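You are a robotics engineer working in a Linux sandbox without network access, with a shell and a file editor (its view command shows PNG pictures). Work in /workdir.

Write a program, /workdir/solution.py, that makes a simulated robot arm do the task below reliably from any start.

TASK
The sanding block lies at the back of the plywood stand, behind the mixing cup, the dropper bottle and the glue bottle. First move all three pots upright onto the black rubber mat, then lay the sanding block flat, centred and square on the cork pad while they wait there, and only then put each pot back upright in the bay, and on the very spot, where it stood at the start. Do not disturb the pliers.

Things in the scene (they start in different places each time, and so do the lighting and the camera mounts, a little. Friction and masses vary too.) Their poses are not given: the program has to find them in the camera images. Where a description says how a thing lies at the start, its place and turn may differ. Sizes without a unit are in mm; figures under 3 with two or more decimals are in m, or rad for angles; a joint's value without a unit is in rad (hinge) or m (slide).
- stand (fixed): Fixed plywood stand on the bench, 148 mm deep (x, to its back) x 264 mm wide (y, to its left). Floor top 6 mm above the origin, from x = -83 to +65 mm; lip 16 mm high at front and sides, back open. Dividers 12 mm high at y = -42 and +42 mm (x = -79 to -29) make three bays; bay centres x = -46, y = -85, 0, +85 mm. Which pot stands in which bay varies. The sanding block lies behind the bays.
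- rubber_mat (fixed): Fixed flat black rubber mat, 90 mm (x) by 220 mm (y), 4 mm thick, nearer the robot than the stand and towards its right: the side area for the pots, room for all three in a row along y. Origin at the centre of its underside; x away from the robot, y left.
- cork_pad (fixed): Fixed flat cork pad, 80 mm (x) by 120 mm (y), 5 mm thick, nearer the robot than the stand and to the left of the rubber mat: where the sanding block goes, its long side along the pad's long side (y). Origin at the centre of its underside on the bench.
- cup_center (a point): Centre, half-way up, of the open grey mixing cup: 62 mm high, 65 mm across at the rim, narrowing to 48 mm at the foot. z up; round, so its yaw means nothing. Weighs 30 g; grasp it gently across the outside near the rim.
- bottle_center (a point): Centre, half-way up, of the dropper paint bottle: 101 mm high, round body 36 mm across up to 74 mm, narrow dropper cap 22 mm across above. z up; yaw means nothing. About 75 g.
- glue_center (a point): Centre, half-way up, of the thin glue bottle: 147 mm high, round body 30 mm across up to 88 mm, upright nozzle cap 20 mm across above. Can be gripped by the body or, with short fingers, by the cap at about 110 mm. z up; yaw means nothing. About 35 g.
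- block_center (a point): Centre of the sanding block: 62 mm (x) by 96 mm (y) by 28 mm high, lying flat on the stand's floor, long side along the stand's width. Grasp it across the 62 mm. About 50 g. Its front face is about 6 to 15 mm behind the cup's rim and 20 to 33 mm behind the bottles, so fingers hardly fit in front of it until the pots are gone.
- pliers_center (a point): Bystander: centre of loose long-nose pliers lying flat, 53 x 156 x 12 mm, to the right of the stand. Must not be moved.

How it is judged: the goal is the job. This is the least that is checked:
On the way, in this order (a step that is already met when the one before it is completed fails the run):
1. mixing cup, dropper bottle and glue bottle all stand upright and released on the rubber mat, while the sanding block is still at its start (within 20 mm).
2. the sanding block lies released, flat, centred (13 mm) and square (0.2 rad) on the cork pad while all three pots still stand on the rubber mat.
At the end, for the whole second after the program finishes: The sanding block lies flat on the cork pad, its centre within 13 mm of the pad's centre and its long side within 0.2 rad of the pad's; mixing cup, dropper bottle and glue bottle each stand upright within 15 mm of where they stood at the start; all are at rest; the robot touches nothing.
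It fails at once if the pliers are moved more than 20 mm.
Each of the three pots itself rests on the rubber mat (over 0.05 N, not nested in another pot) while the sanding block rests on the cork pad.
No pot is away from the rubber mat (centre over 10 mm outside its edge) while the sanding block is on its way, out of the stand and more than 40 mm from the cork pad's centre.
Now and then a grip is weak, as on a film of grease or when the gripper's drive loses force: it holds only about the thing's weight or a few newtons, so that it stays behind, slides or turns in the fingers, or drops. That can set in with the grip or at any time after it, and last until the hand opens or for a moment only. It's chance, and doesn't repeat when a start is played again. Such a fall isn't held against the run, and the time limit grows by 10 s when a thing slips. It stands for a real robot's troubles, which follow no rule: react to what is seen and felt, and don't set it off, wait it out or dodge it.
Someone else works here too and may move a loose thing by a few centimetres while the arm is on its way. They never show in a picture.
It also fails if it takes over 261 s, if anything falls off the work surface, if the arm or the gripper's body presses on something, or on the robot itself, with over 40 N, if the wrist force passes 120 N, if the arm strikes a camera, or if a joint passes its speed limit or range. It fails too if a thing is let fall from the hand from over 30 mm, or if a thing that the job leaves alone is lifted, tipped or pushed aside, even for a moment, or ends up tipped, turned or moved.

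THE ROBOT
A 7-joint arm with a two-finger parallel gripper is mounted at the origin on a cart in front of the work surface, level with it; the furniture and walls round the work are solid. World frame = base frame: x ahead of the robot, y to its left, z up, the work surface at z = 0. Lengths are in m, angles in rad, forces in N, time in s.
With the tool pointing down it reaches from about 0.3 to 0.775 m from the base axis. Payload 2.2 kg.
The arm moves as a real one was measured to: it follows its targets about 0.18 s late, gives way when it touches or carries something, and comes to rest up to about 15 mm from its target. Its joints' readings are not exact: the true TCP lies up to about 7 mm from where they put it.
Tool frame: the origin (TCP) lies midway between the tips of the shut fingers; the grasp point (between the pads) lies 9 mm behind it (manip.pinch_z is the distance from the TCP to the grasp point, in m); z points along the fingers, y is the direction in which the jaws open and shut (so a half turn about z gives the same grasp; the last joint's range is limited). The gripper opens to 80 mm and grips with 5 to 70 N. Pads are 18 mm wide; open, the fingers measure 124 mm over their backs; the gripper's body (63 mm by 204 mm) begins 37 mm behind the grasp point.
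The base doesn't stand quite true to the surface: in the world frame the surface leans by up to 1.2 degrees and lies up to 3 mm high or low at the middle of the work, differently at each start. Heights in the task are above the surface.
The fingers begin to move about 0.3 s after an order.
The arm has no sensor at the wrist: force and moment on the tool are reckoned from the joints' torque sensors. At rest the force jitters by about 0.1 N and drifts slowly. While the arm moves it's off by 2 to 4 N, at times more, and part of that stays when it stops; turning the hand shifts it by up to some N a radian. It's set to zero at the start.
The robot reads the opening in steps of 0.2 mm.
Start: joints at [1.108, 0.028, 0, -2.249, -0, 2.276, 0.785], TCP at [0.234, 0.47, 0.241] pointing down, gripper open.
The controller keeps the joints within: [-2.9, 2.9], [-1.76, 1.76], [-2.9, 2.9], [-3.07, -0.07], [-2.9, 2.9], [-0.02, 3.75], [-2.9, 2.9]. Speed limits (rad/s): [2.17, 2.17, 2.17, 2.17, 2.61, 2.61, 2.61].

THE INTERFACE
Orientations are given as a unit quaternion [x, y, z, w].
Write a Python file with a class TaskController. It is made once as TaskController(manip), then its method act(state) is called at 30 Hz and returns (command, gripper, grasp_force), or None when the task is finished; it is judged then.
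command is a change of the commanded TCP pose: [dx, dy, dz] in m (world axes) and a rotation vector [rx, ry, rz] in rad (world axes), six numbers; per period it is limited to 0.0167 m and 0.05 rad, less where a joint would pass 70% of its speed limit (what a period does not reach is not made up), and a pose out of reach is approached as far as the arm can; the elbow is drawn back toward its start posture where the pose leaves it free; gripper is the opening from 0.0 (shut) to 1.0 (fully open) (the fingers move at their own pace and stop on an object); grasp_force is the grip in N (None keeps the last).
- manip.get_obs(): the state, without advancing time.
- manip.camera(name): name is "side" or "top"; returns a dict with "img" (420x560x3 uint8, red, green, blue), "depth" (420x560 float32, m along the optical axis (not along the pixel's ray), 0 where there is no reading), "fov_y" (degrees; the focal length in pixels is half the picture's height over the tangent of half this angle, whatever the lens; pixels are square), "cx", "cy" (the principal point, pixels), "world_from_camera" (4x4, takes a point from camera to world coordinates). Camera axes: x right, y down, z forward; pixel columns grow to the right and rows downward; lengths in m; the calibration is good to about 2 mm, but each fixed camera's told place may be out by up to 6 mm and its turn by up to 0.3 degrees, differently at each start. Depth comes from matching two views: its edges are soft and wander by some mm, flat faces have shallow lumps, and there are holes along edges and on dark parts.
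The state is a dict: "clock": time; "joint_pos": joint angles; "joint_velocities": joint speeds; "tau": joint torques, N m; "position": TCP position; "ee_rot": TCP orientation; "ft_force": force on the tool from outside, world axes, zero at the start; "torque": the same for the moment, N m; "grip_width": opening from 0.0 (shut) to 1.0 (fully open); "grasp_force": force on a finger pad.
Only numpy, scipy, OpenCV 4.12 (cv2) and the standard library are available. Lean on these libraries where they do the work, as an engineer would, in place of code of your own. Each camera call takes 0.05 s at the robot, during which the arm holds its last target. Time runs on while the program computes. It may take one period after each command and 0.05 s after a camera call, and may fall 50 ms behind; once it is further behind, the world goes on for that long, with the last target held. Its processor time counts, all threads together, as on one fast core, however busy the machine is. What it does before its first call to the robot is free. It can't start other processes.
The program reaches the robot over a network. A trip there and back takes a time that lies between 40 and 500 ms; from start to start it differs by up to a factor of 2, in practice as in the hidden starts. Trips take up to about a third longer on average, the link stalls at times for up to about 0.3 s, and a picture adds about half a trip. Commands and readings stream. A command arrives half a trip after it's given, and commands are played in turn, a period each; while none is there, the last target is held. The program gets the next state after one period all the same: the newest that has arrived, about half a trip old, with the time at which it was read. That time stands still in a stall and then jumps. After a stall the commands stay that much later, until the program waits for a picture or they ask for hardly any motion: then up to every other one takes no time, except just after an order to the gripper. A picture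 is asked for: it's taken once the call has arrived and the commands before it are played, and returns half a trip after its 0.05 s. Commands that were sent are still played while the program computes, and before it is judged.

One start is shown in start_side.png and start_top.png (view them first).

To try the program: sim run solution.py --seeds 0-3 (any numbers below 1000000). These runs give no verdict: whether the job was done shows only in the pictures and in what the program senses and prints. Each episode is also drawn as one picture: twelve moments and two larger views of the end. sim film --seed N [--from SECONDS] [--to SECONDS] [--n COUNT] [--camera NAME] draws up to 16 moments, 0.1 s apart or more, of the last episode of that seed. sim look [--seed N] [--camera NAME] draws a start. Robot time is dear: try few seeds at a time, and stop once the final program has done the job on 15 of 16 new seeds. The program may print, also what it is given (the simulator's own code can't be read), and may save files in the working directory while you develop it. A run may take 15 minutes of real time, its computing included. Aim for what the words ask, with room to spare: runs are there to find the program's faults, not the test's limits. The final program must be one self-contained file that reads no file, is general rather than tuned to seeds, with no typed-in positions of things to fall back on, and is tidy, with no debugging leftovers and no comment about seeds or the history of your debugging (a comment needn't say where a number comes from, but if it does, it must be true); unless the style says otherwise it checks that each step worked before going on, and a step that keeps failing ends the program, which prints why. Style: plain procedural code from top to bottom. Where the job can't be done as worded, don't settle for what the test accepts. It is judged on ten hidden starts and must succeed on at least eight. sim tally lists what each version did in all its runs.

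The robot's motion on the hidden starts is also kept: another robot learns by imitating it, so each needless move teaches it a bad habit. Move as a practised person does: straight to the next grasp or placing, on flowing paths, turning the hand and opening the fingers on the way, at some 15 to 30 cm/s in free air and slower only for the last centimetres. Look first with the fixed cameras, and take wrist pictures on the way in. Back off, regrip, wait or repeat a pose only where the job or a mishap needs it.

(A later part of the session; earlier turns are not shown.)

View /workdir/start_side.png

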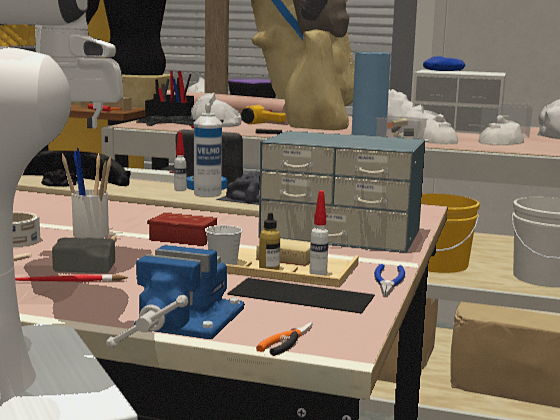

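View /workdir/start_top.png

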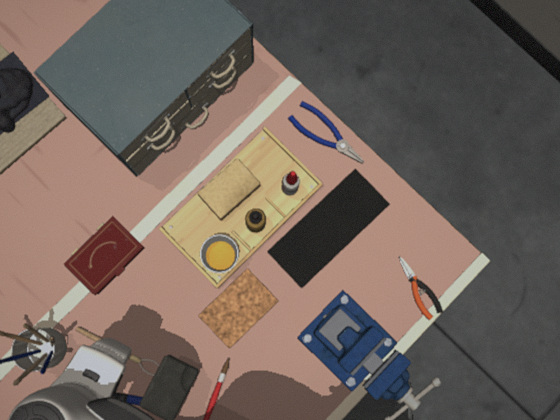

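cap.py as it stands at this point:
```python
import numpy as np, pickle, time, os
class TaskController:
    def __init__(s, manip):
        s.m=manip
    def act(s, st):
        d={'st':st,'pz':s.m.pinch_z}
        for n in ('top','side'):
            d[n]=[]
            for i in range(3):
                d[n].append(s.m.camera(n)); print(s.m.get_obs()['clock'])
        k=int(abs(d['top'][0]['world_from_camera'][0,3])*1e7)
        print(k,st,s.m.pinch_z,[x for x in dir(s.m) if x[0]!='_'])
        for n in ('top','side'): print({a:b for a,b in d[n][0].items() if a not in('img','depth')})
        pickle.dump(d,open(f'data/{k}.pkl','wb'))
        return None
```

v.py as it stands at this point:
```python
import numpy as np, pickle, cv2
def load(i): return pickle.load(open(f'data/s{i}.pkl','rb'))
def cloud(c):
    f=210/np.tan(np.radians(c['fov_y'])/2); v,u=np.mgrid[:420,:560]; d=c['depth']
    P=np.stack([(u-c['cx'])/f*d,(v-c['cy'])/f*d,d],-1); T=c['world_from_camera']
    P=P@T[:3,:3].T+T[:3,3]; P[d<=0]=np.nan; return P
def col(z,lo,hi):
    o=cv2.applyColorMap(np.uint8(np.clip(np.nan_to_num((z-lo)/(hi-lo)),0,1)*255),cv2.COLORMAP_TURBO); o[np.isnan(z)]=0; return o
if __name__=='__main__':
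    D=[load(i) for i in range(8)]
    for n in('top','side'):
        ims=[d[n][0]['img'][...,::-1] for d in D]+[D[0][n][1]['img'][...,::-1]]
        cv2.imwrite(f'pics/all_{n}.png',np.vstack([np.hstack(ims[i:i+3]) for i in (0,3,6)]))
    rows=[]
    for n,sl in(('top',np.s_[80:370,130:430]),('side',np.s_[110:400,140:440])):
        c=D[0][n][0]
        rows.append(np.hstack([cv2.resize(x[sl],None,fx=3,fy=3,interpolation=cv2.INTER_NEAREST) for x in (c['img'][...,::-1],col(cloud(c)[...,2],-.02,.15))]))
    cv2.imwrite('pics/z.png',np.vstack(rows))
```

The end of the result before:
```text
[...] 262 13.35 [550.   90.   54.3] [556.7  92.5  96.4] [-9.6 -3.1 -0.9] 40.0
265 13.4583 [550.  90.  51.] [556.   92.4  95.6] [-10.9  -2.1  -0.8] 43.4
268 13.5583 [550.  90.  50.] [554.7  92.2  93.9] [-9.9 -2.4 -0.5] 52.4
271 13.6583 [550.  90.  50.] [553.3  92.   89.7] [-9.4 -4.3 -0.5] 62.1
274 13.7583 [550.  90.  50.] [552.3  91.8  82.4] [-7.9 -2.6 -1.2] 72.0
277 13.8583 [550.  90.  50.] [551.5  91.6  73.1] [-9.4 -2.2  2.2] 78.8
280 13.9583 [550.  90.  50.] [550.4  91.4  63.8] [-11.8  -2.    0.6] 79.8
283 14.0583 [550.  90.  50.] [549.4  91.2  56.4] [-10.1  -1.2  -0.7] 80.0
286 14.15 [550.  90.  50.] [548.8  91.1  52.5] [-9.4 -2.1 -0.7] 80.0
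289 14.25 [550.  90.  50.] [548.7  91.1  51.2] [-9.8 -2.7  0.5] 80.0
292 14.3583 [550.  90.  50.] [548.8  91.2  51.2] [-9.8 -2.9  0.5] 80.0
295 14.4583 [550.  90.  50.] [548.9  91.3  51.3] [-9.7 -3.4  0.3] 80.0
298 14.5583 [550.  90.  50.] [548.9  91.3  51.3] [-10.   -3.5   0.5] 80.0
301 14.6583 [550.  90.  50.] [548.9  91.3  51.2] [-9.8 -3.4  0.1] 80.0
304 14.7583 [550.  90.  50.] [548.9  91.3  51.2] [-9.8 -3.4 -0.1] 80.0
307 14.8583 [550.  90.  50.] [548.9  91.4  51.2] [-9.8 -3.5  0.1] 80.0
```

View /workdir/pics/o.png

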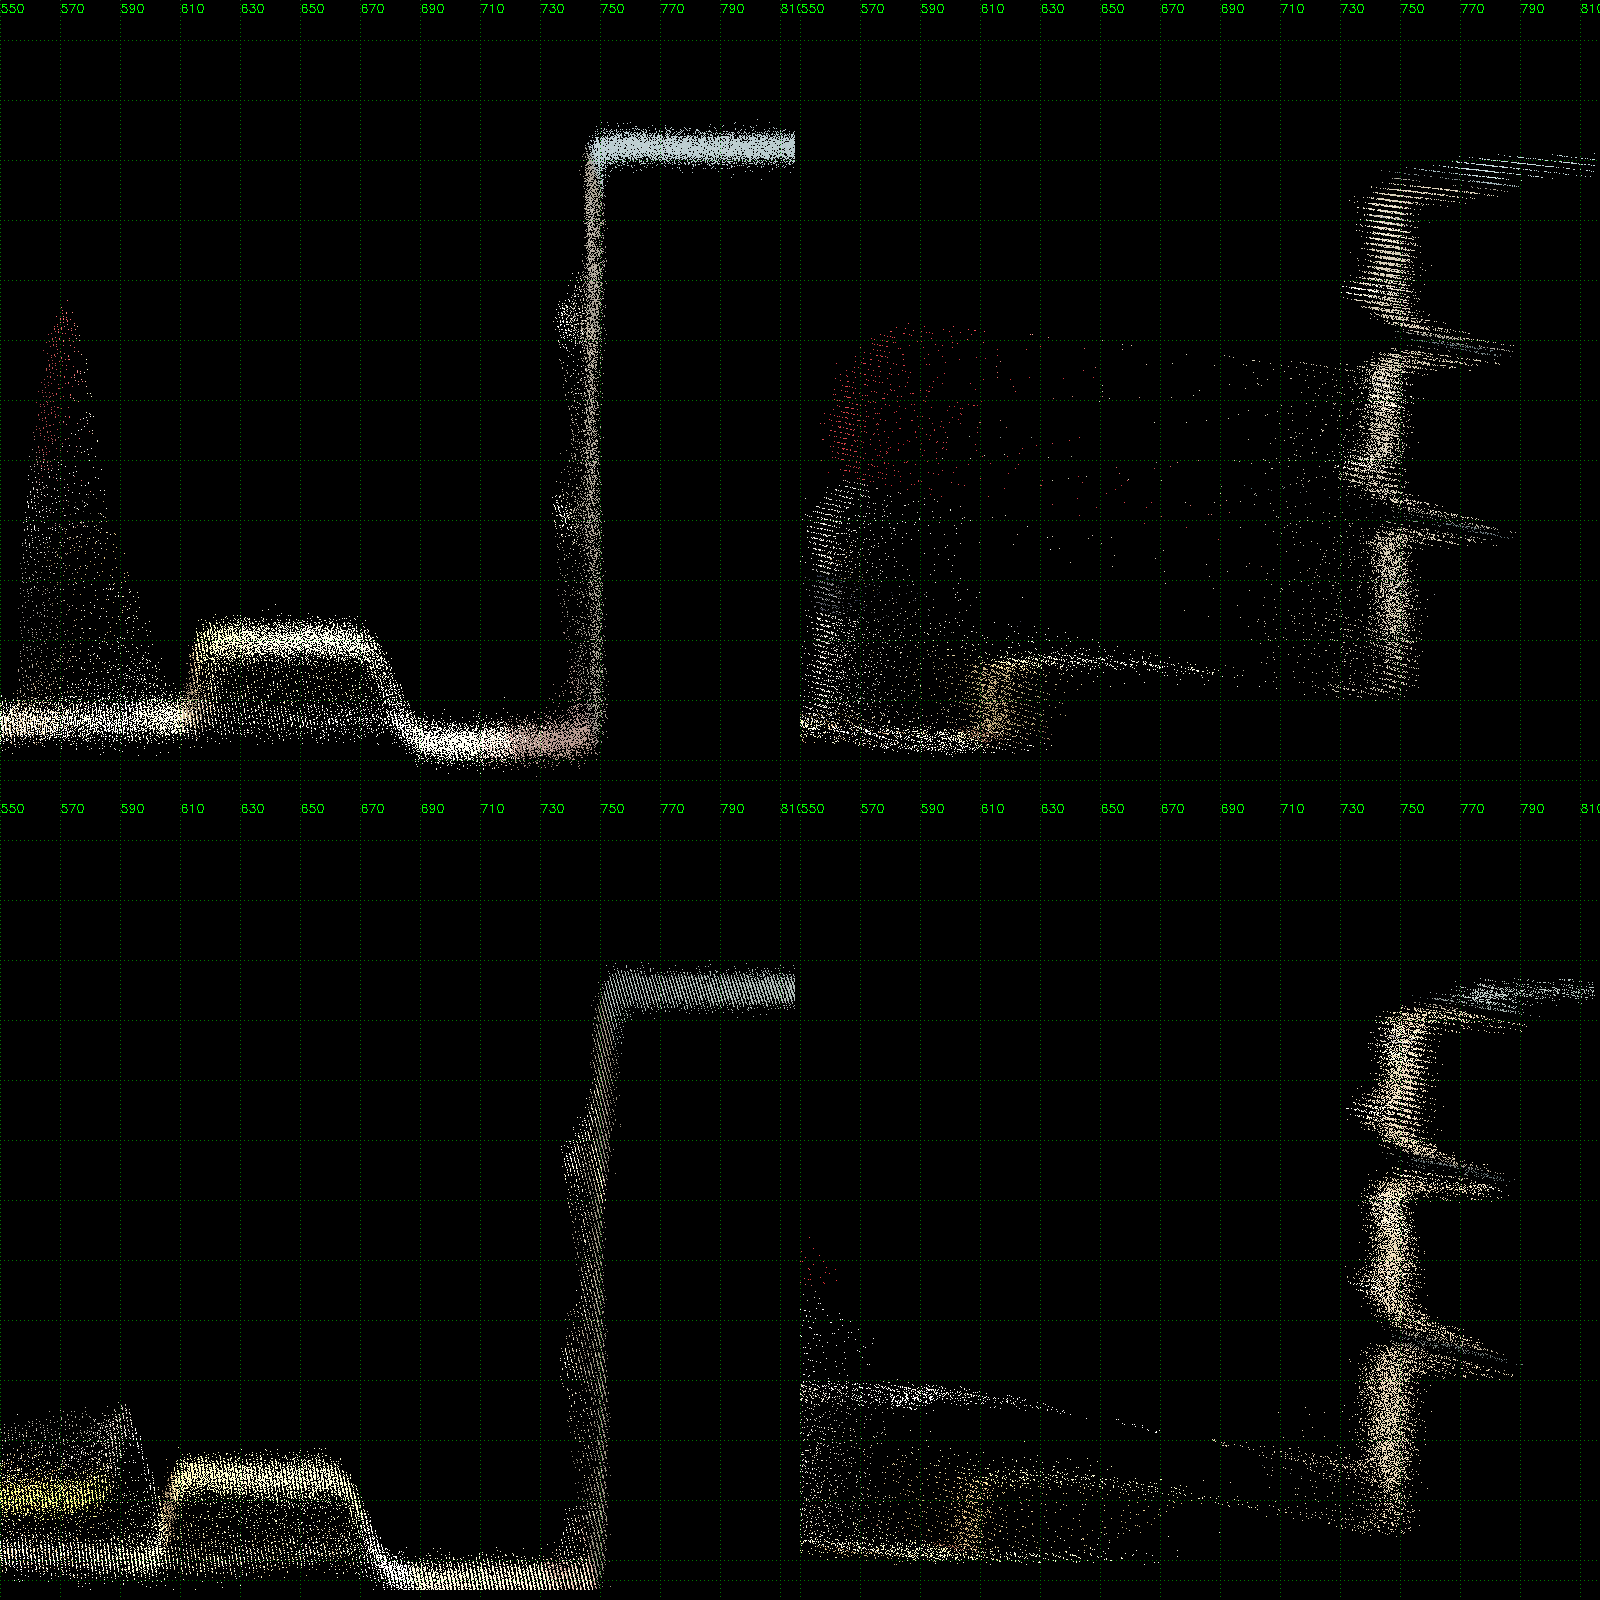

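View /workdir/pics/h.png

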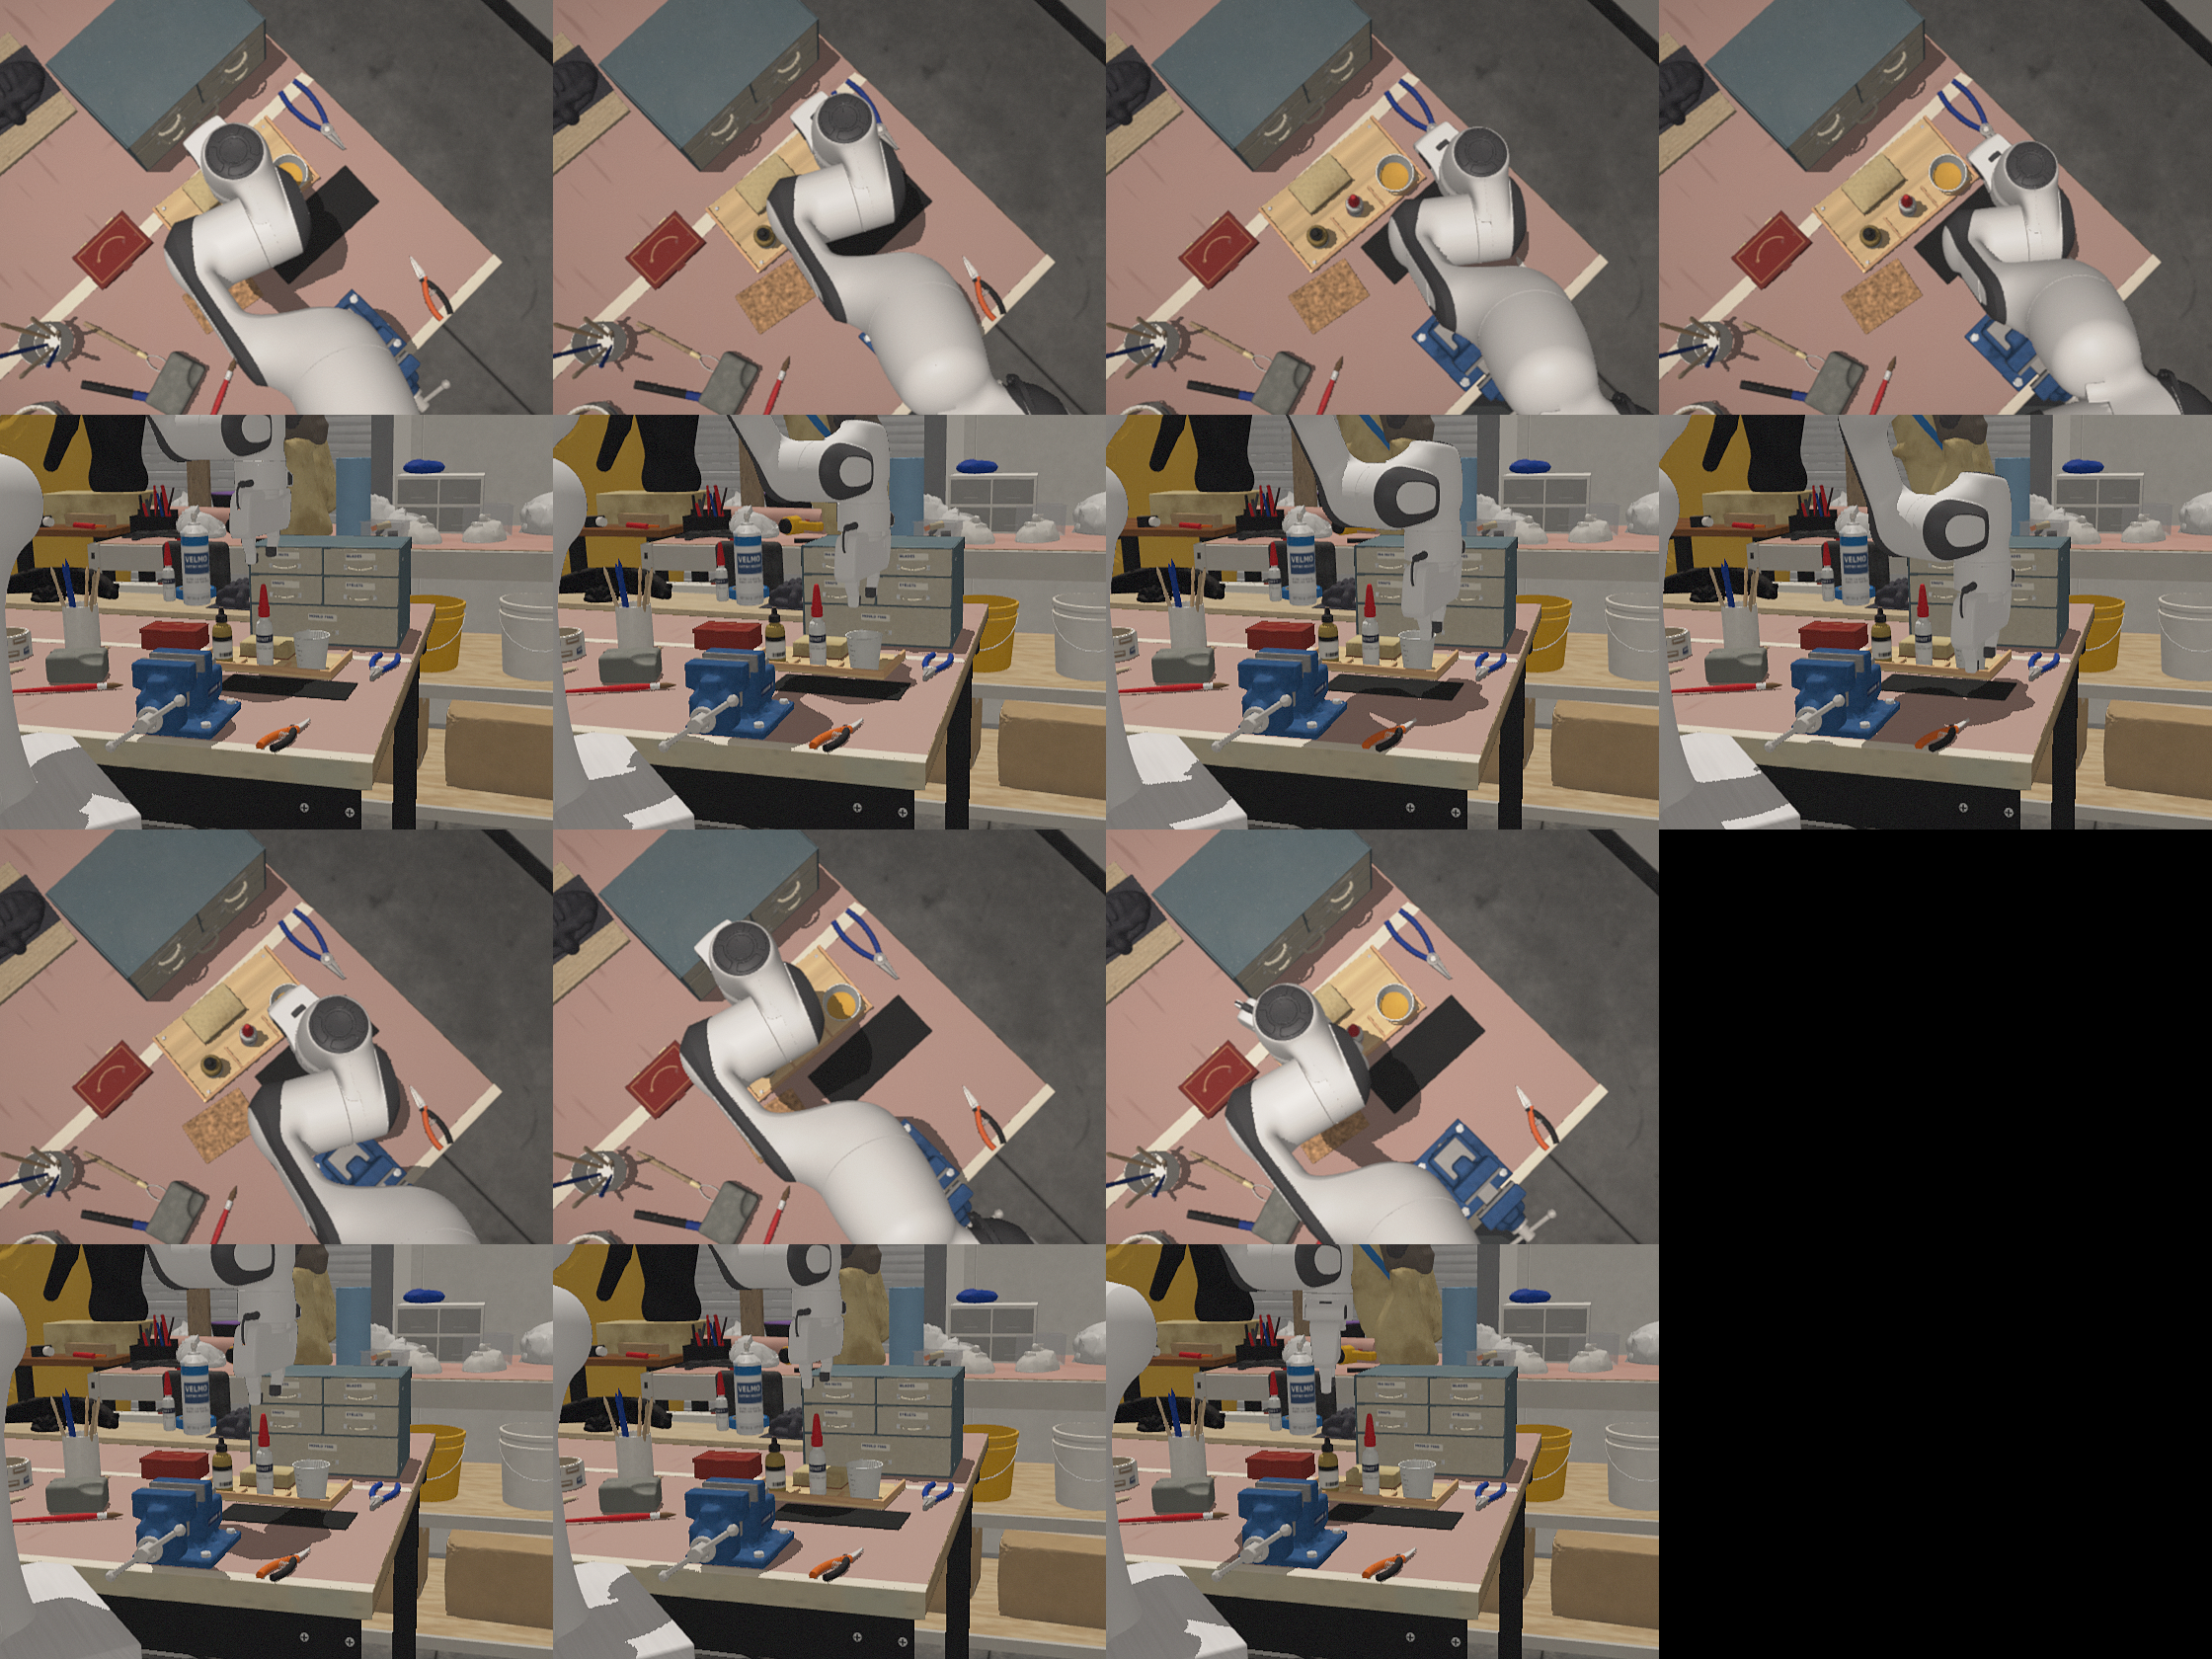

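```bash
cd /workdir; cat > cap.py <<'E'
import numpy as np, pickle
class TaskController:
    def __init__(s, manip): s.m=manip
    def act(s, st):
        d={'st':st,'top':[s.m.camera('top')],'side':[s.m.camera('side')]}
        k=int(abs(d['top'][0]['world_from_camera'][0,3])*1e7); print('KEY',k)
        pickle.dump(d,open(f'data/{k}.pkl','wb'))
E
i=8; for k in $(sim run cap.py --seeds 8-23 | grep KEY | awk '{print $2}'); do mv data/$k.pkl data/s$i.pkl; i=$((i+1)); done
cat > o3.py <<'E'
from v import *
def samp(c,P):
    f=210/np.tan(np.radians(c['fov_y'])/2);T=np.linalg.inv(c['world_from_camera']); P=P@T[:3,:3].T+T[:3,3]
    return cv2.remap(c['img'][...,::-1].copy(),np.float32(P[...,0]/P[...,2]*f+c['cx']),np.float32(P[...,1]/P[...,2]*f+c['cy']),2)
a,b=np.meshgrid(np.arange(.8,.4,-.00125),np.arange(.05,-.45,-.00125),indexing='ij')
ims=[samp(load(i)['top'][0],np.stack([(a-b)/2**.5,(a+b)/2**.5,0*a+.025],-1)) for i in range(4,24)]
cv2.imwrite('pics/o.png',np.vstack([np.hstack(ims[i:i+5]) for i in range(0,20,5)]))
L,pics=pickle.load(open('data/ex1.pkl','rb'))
z=lambda x:cv2.resize(x,(600,600),interpolation=2)
g=lambda x:np.uint8(np.clip(x[...,::-1]*1.4,0,255))
cv2.imwrite('pics/h.png',np.vstack([np.hstack([z(g(load(4)['top'][0]['img'][50:190,120:260])),z(g(pics[1][1]['img'][80:170,240:330])),z(col(cloud(pics[1][1])[80:170,240:330,2],.35,.47))]),
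np.hstack([z(g(pics[1][2]['img'][100:210,260:370])),z(g(pics[6][2]['img'][50:160,170:280])),z(g(load(2)['side'][0]['img'][20:140,10:130]))])]))
E
python3 o3.py
```

View /workdir/pics/o.png

View /workdir/pics/h.png

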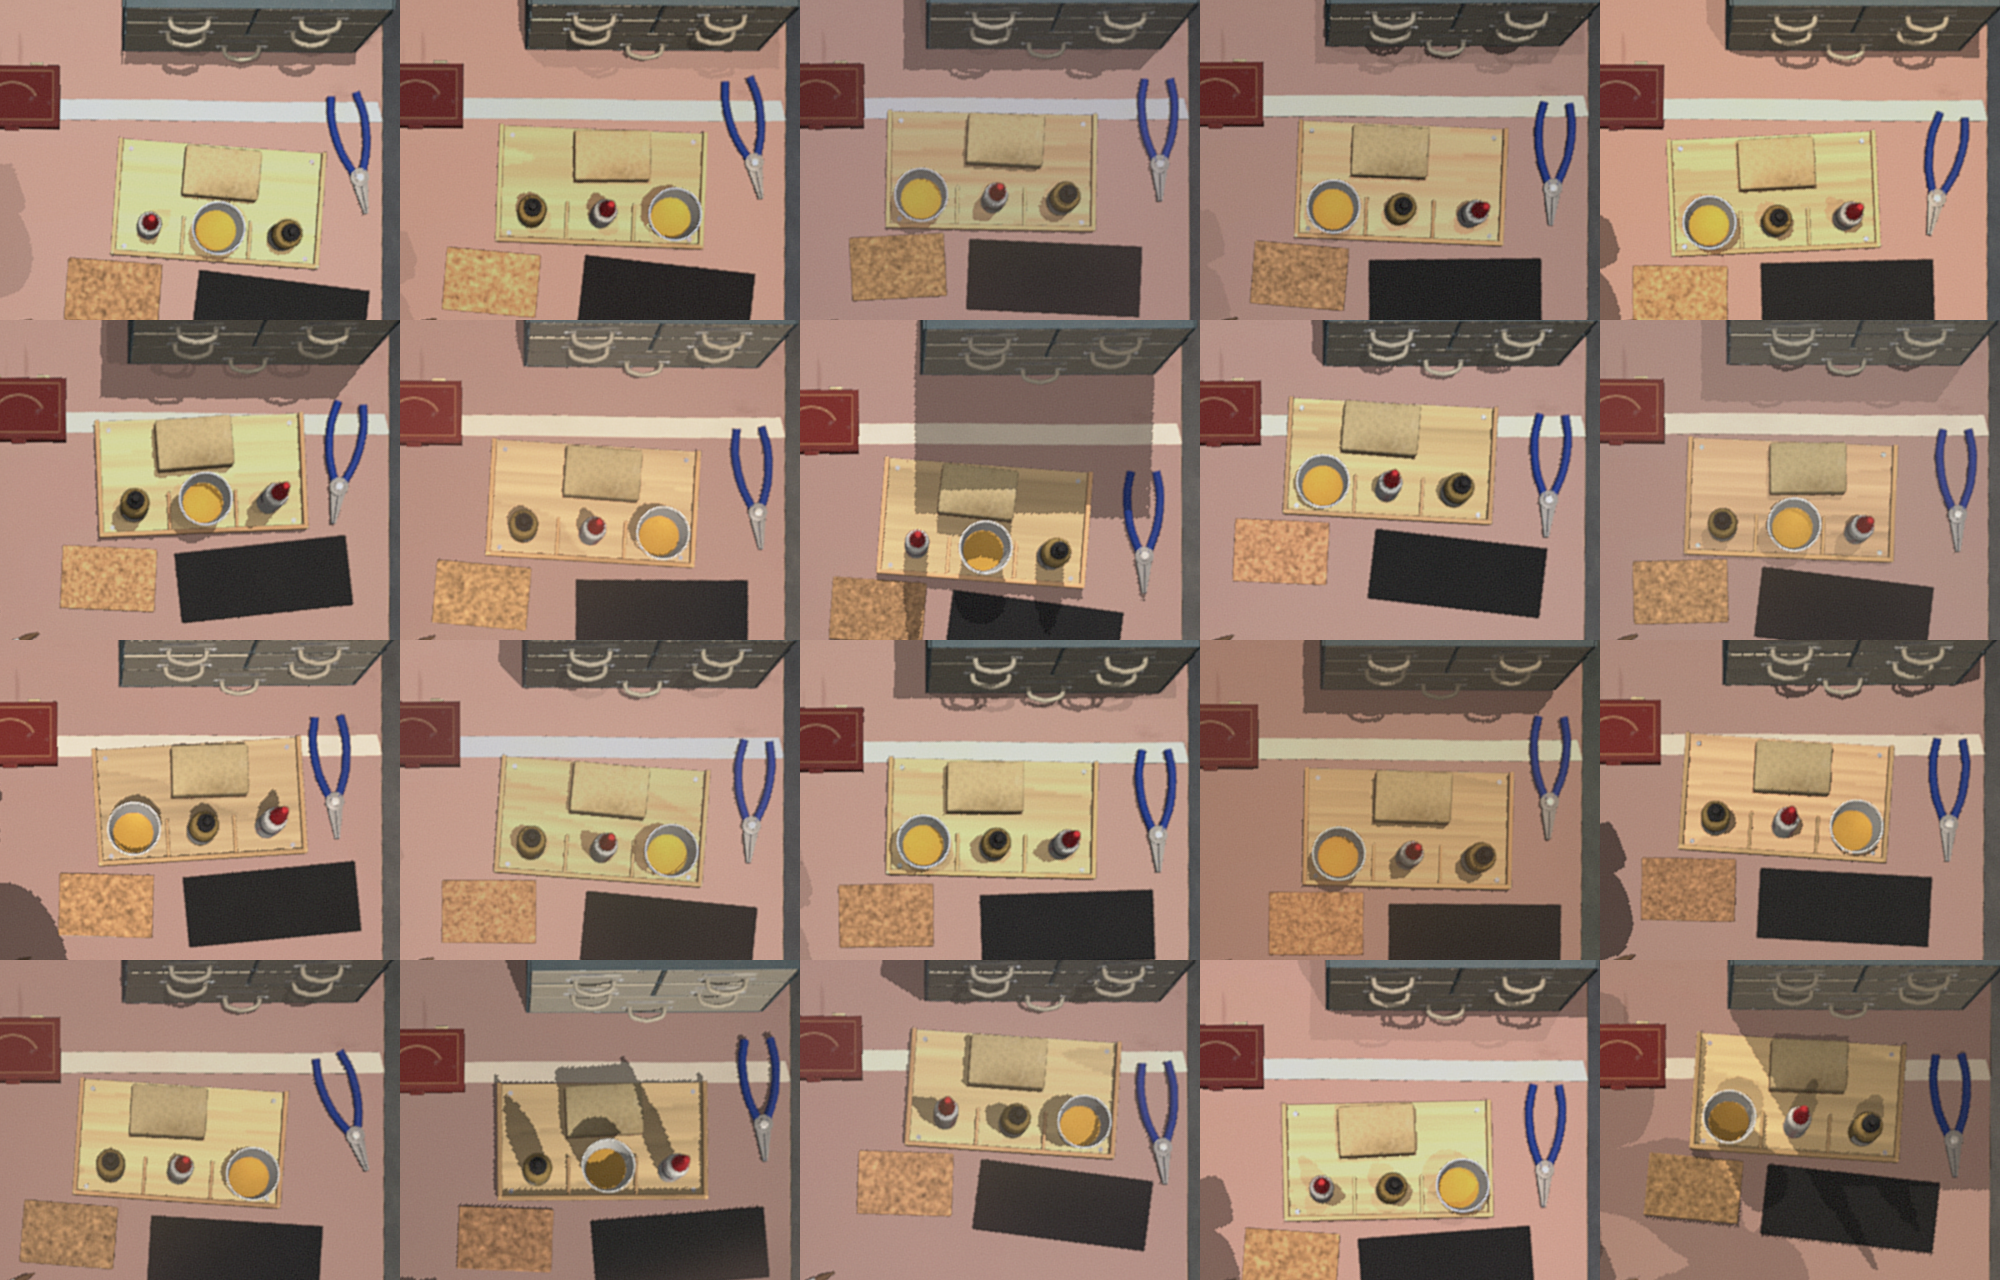

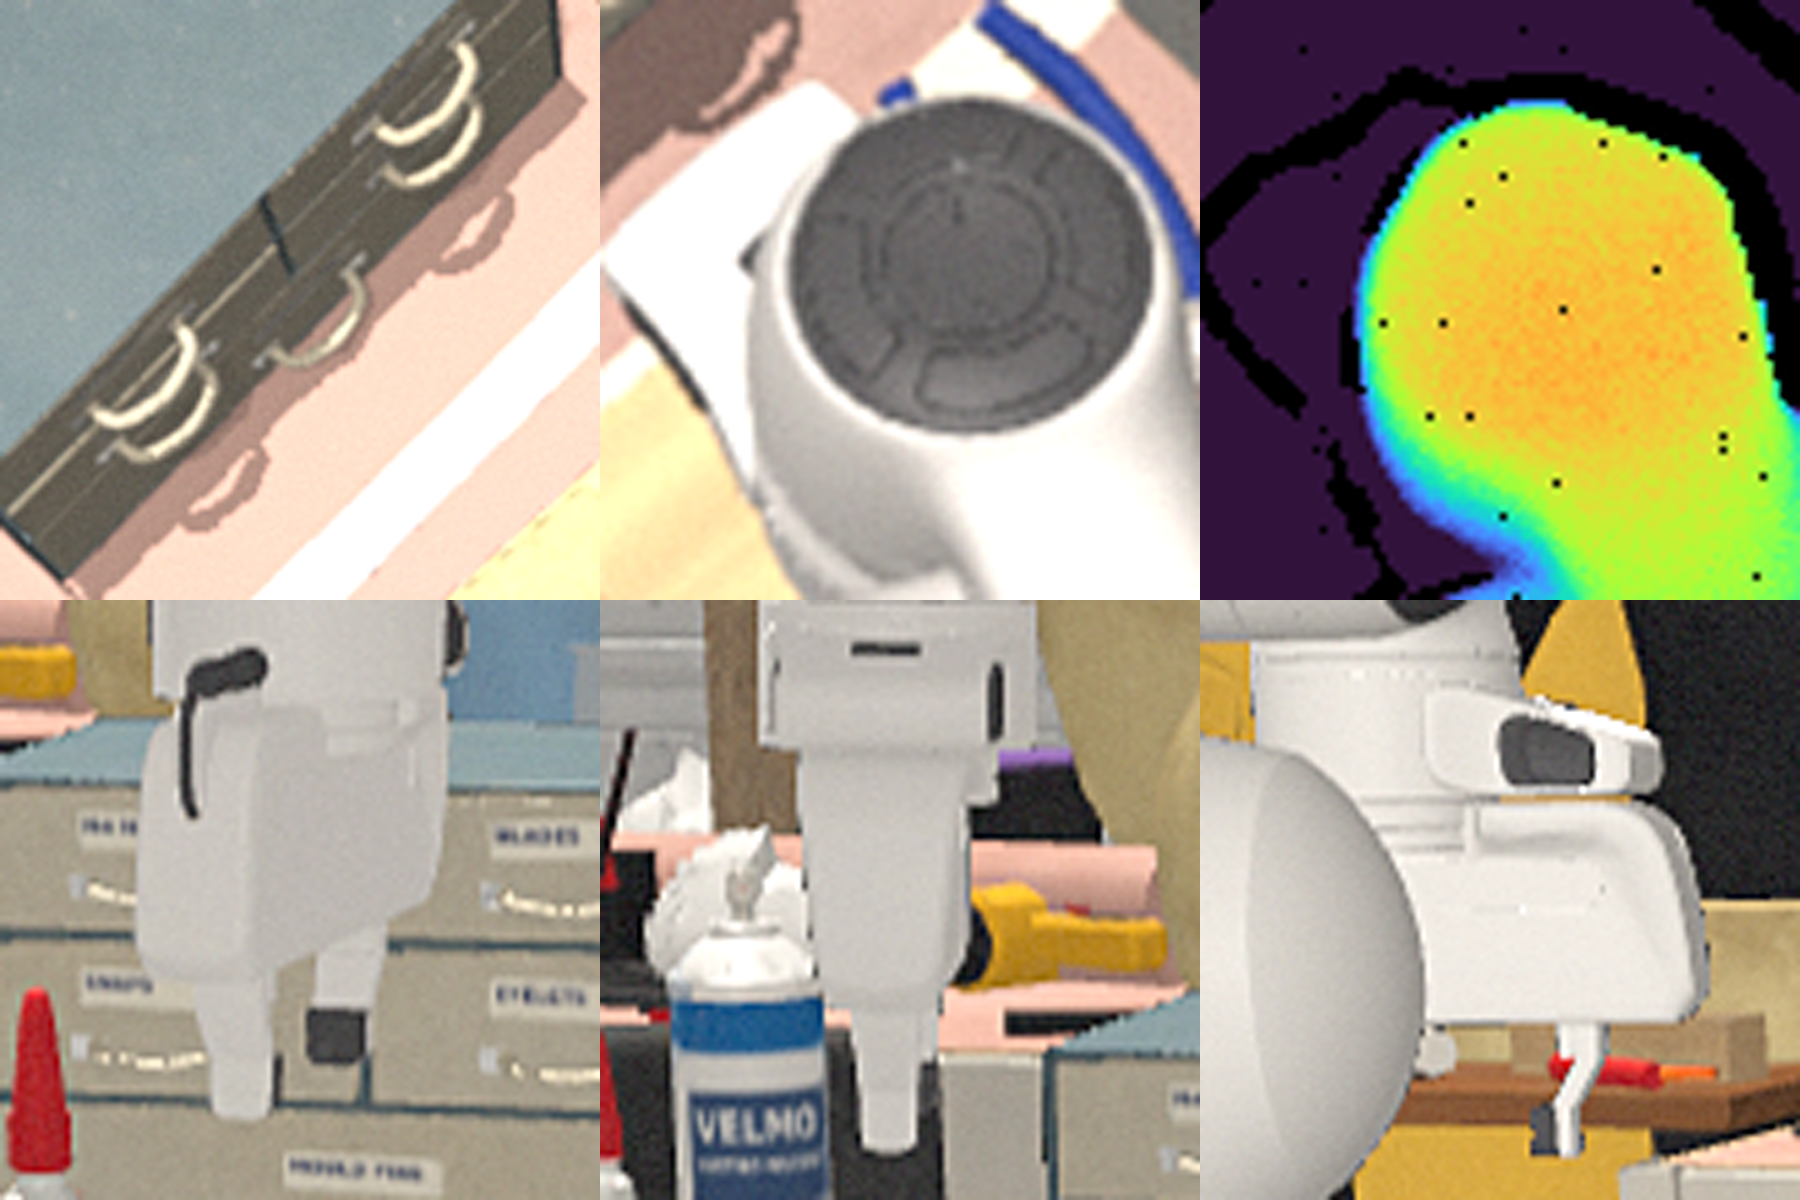

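```bash
cd /workdir; cat > ex2.py <<'E'
import numpy as np, pickle
from scipy.spatial.transform import Rotation as R
def run(m):
    st=yield
    L=[];pics=[(st,m.camera('top'),m.camera('side'))]
    p=st['position'].copy(); r=R.from_quat(st['ee_rot'])
    def down(y): return R.from_euler('z',y,degrees=True)*R.from_euler('x',np.pi)
    for i,(g,y,T) in enumerate([((.48,.33,.23),140,1.8),((.48,.33,.18),140,.8),((.48,.33,.22),140,.8),((.46,.19,.2),150,1),((.54,.27,.19),160,1),((.6,.2,.19),160,1),((.597,.203,.19),160,.4),((.53,.08,.2),135,1),((.53,.08,.08),135,1),((.53,.08,.04),135,1),((.53,.08,-.008),135,2),((.53,.08,.2),135,1.4)]):
        g=np.array(g); d=g-p; rv=(down(y)*r.inv()).as_rotvec()
        s=np.linspace(0,1,int(T*30)+1); s=s**3*(10-15*s+6*s*s)
        for ds in list(np.diff(s))+[0]*33:
            p=p+d*ds; r=R.from_rotvec(rv*ds)*r
            st=yield (np.r_[d*ds,rv*ds],1,10); L.append((p,r.as_quat(),st))
        print(g,np.round((st['position']-p)*1000,1),np.round(np.degrees((R.from_quat(st['ee_rot'])*r.inv()).as_rotvec()),2),st['ft_force'].round(2),st['joint_pos'].round(3))
        if i in(1,5,8): pics.append((st,m.camera('top'),m.camera('side')))
    k=int(abs(pics[0][1]['world_from_camera'][0,3])*1e7)
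    pickle.dump((L,pics),open(f'data/ex2_{k}.pkl','wb'))
class TaskController:
    def __init__(s,m): s.g=run(m); next(s.g)
    def act(s,st):
        try: return s.g.send(st)
        except StopIteration: return None
E
sim run ex2.py --seeds 5;sim run ex2.py --seeds 21; ls data/ex2*
```

```text
seed 5: ran (33.64 s)
  peaks (forces smoothed over 0.04 s; joint_speed as a share of its limit): {'wrist_N': 14.57, 'joint_speed': 0.68}
  printed:
    [0.48 0.33 0.23] [-6.3 -1.   0.6] [-0.51 -1.27 -2.45] [-2.07 -6.36  0.8 ] [ 0.736  0.18  -0.127 -2.082  0.003  2.273 -1.007]
    [0.48 0.33 0.18] [-2.7  1.9  0.6] [-1.03 -0.18 -2.39] [ 0.55 -6.56  0.04] [ 0.677  0.277 -0.068 -2.082  0.003  2.35  -1.007]
    [0.48 0.33 0.22] [-3.1  3.  -2.8] [ 0.01 -0.65 -2.44] [-1.33 -4.77  1.28] [ 0.652  0.213 -0.042 -2.072  0.003  2.294 -1.007]
    [0.46 0.19 0.2 ] [ 2.3  6.2 -1.9] [-0.41  0.67 -2.79] [ 0.91 -4.37 -0.78] [ 0.489  0.044 -0.087 -2.353  0.003  2.384 -1.384]
    [0.54 0.27 0.19] [-6.6 -0.   0.4] [ 0.35 -0.56 -2.93] [-0.77 -7.26 -1.9 ] [ 0.474  0.295 -0.005 -2.03   0.003  2.336 -1.49 ]
    [0.6  0.2  0.19] [-7.6  0.   1.2] [-0.36 -0.82 -2.65] [-2.7  -4.49 -0.62] [ 0.363  0.368 -0.037 -1.917  0.003  2.295 -1.635]
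    [0.597 0.203 0.19 ] [-6.2  1.6  1.1] [-0.22 -0.75 -2.24] [-0.51 -6.42 -1.01] [ 0.363  0.368 -0.029 -1.917  0.003  2.295 -1.635]
    [0.53 0.08 0.2 ] [ 3.2  1.5 -1.4] [-0.81  0.58 -0.23] [-0.16 -5.07  0.93] [ 0.258  0.141 -0.104 -2.224  0.003  2.351 -1.414]
    [0.53 0.08 0.08] [-5.1 -0.  -1.5] [-0.93  0.36 -0.19] [-0.48 -2.89  0.87] [ 0.206  0.369 -0.05  -2.281  0.006  2.641 -1.413]
    [0.53 0.08 0.04] [-8.9 -0.1  2.5] [-0.65  0.31 -0.23] [-0.83 -3.9   0.87] [ 0.186  0.451 -0.029 -2.281  0.006  2.724 -1.413]
    [ 0.53   0.08  -0.008] [-1.4 -3.7 27.3] [-0.25 -1.57 -0.88] [-4.81 -6.96 14.17] [ 0.168  0.518 -0.021 -2.265  0.006  2.809 -1.411]
    [0.53 0.08 0.2 ] [-2.6  2.1 -1.7] [ 0.23 -0.52 -0.57] [-1.35 -5.25 -0.29] [ 0.167  0.117 -0.014 -2.262  0.006  2.388 -1.411]
seed 5 drawn, picture: /workdir/pics/film_26_5.png
1 run
seed 21: ran (31.92 s)
  peaks (forces smoothed over 0.04 s; joint_speed as a share of its limit): {'wrist_N': 12.42, 'joint_speed': 0.68}
  printed:
    [0.48 0.33 0.23] [-6.3 -1.   0.6] [-0.47 -1.23 -2.46] [-0.57  1.38  0.93] [ 0.73   0.18  -0.121 -2.082  0.003  2.273 -1.007]
    [0.48 0.33 0.18] [-2.8  1.9  0.6] [-0.99 -0.15 -2.39] [-0.36  1.76  1.11] [ 0.674  0.277 -0.065 -2.082  0.003  2.35  -1.007]
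    [0.48 0.33 0.22] [-3.1  3.  -2.7] [ 0.03 -0.64 -2.44] [-0.47  1.61 -1.24] [ 0.651  0.213 -0.041 -2.072  0.003  2.293 -1.007]
    [0.46 0.19 0.2 ] [ 2.2  6.4 -1.9] [-0.4   0.67 -2.77] [ 1.2   0.81 -0.18] [ 0.486  0.044 -0.084 -2.353  0.003  2.384 -1.384]
    [0.54 0.27 0.19] [-6.7 -0.   0.4] [ 0.35 -0.56 -2.92] [-0.57  2.46 -0.06] [ 0.474  0.295 -0.005 -2.03   0.003  2.336 -1.49 ]
    [0.6  0.2  0.19] [-7.6  0.1  1.2] [-0.36 -0.81 -2.64] [-0.67  2.52  0.81] [ 0.363  0.368 -0.037 -1.917  0.003  2.295 -1.635]
    [0.597 0.203 0.19 ] [-6.3  1.7  1.1] [-0.22 -0.75 -2.23] [-1.34  1.14  1.78] [ 0.363  0.368 -0.029 -1.917  0.003  2.295 -1.635]
    [0.53 0.08 0.2 ] [ 3.1  1.6 -1.4] [-0.78  0.59 -0.25] [1.24 0.88 1.1 ] [ 0.254  0.141 -0.1   -2.224  0.003  2.351 -1.414]
    [0.53 0.08 0.08] [-5.2  0.  -1.6] [-0.9   0.36 -0.2 ] [-0.05  2.78  1.65] [ 0.204  0.369 -0.048 -2.281  0.006  2.641 -1.413]
    [0.53 0.08 0.04] [-8.9 -0.   2.5] [-0.64  0.31 -0.24] [-1.74  2.4  -0.31] [ 0.185  0.451 -0.029 -2.281  0.006  2.724 -1.413]
    [ 0.53   0.08  -0.008] [-10.3  -0.   17.6] [-0.49  0.29 -0.36] [-7.16 -0.58 10.23] [ 0.175  0.534 -0.019 -2.263  0.006  2.791 -1.411]
    [0.53 0.08 0.2 ] [-1.9  2.8 -1.4] [ 0.19 -0.51 -0.55] [ 0.94  2.5  -1.06] [ 0.173  0.118 -0.018 -2.259  0.006  2.387 -1.41 ]
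seed 21 drawn, picture: /workdir/pics/film_27_21.png
1 run
data/ex2_3317339.pkl
data/ex2_3788989.pkl
```

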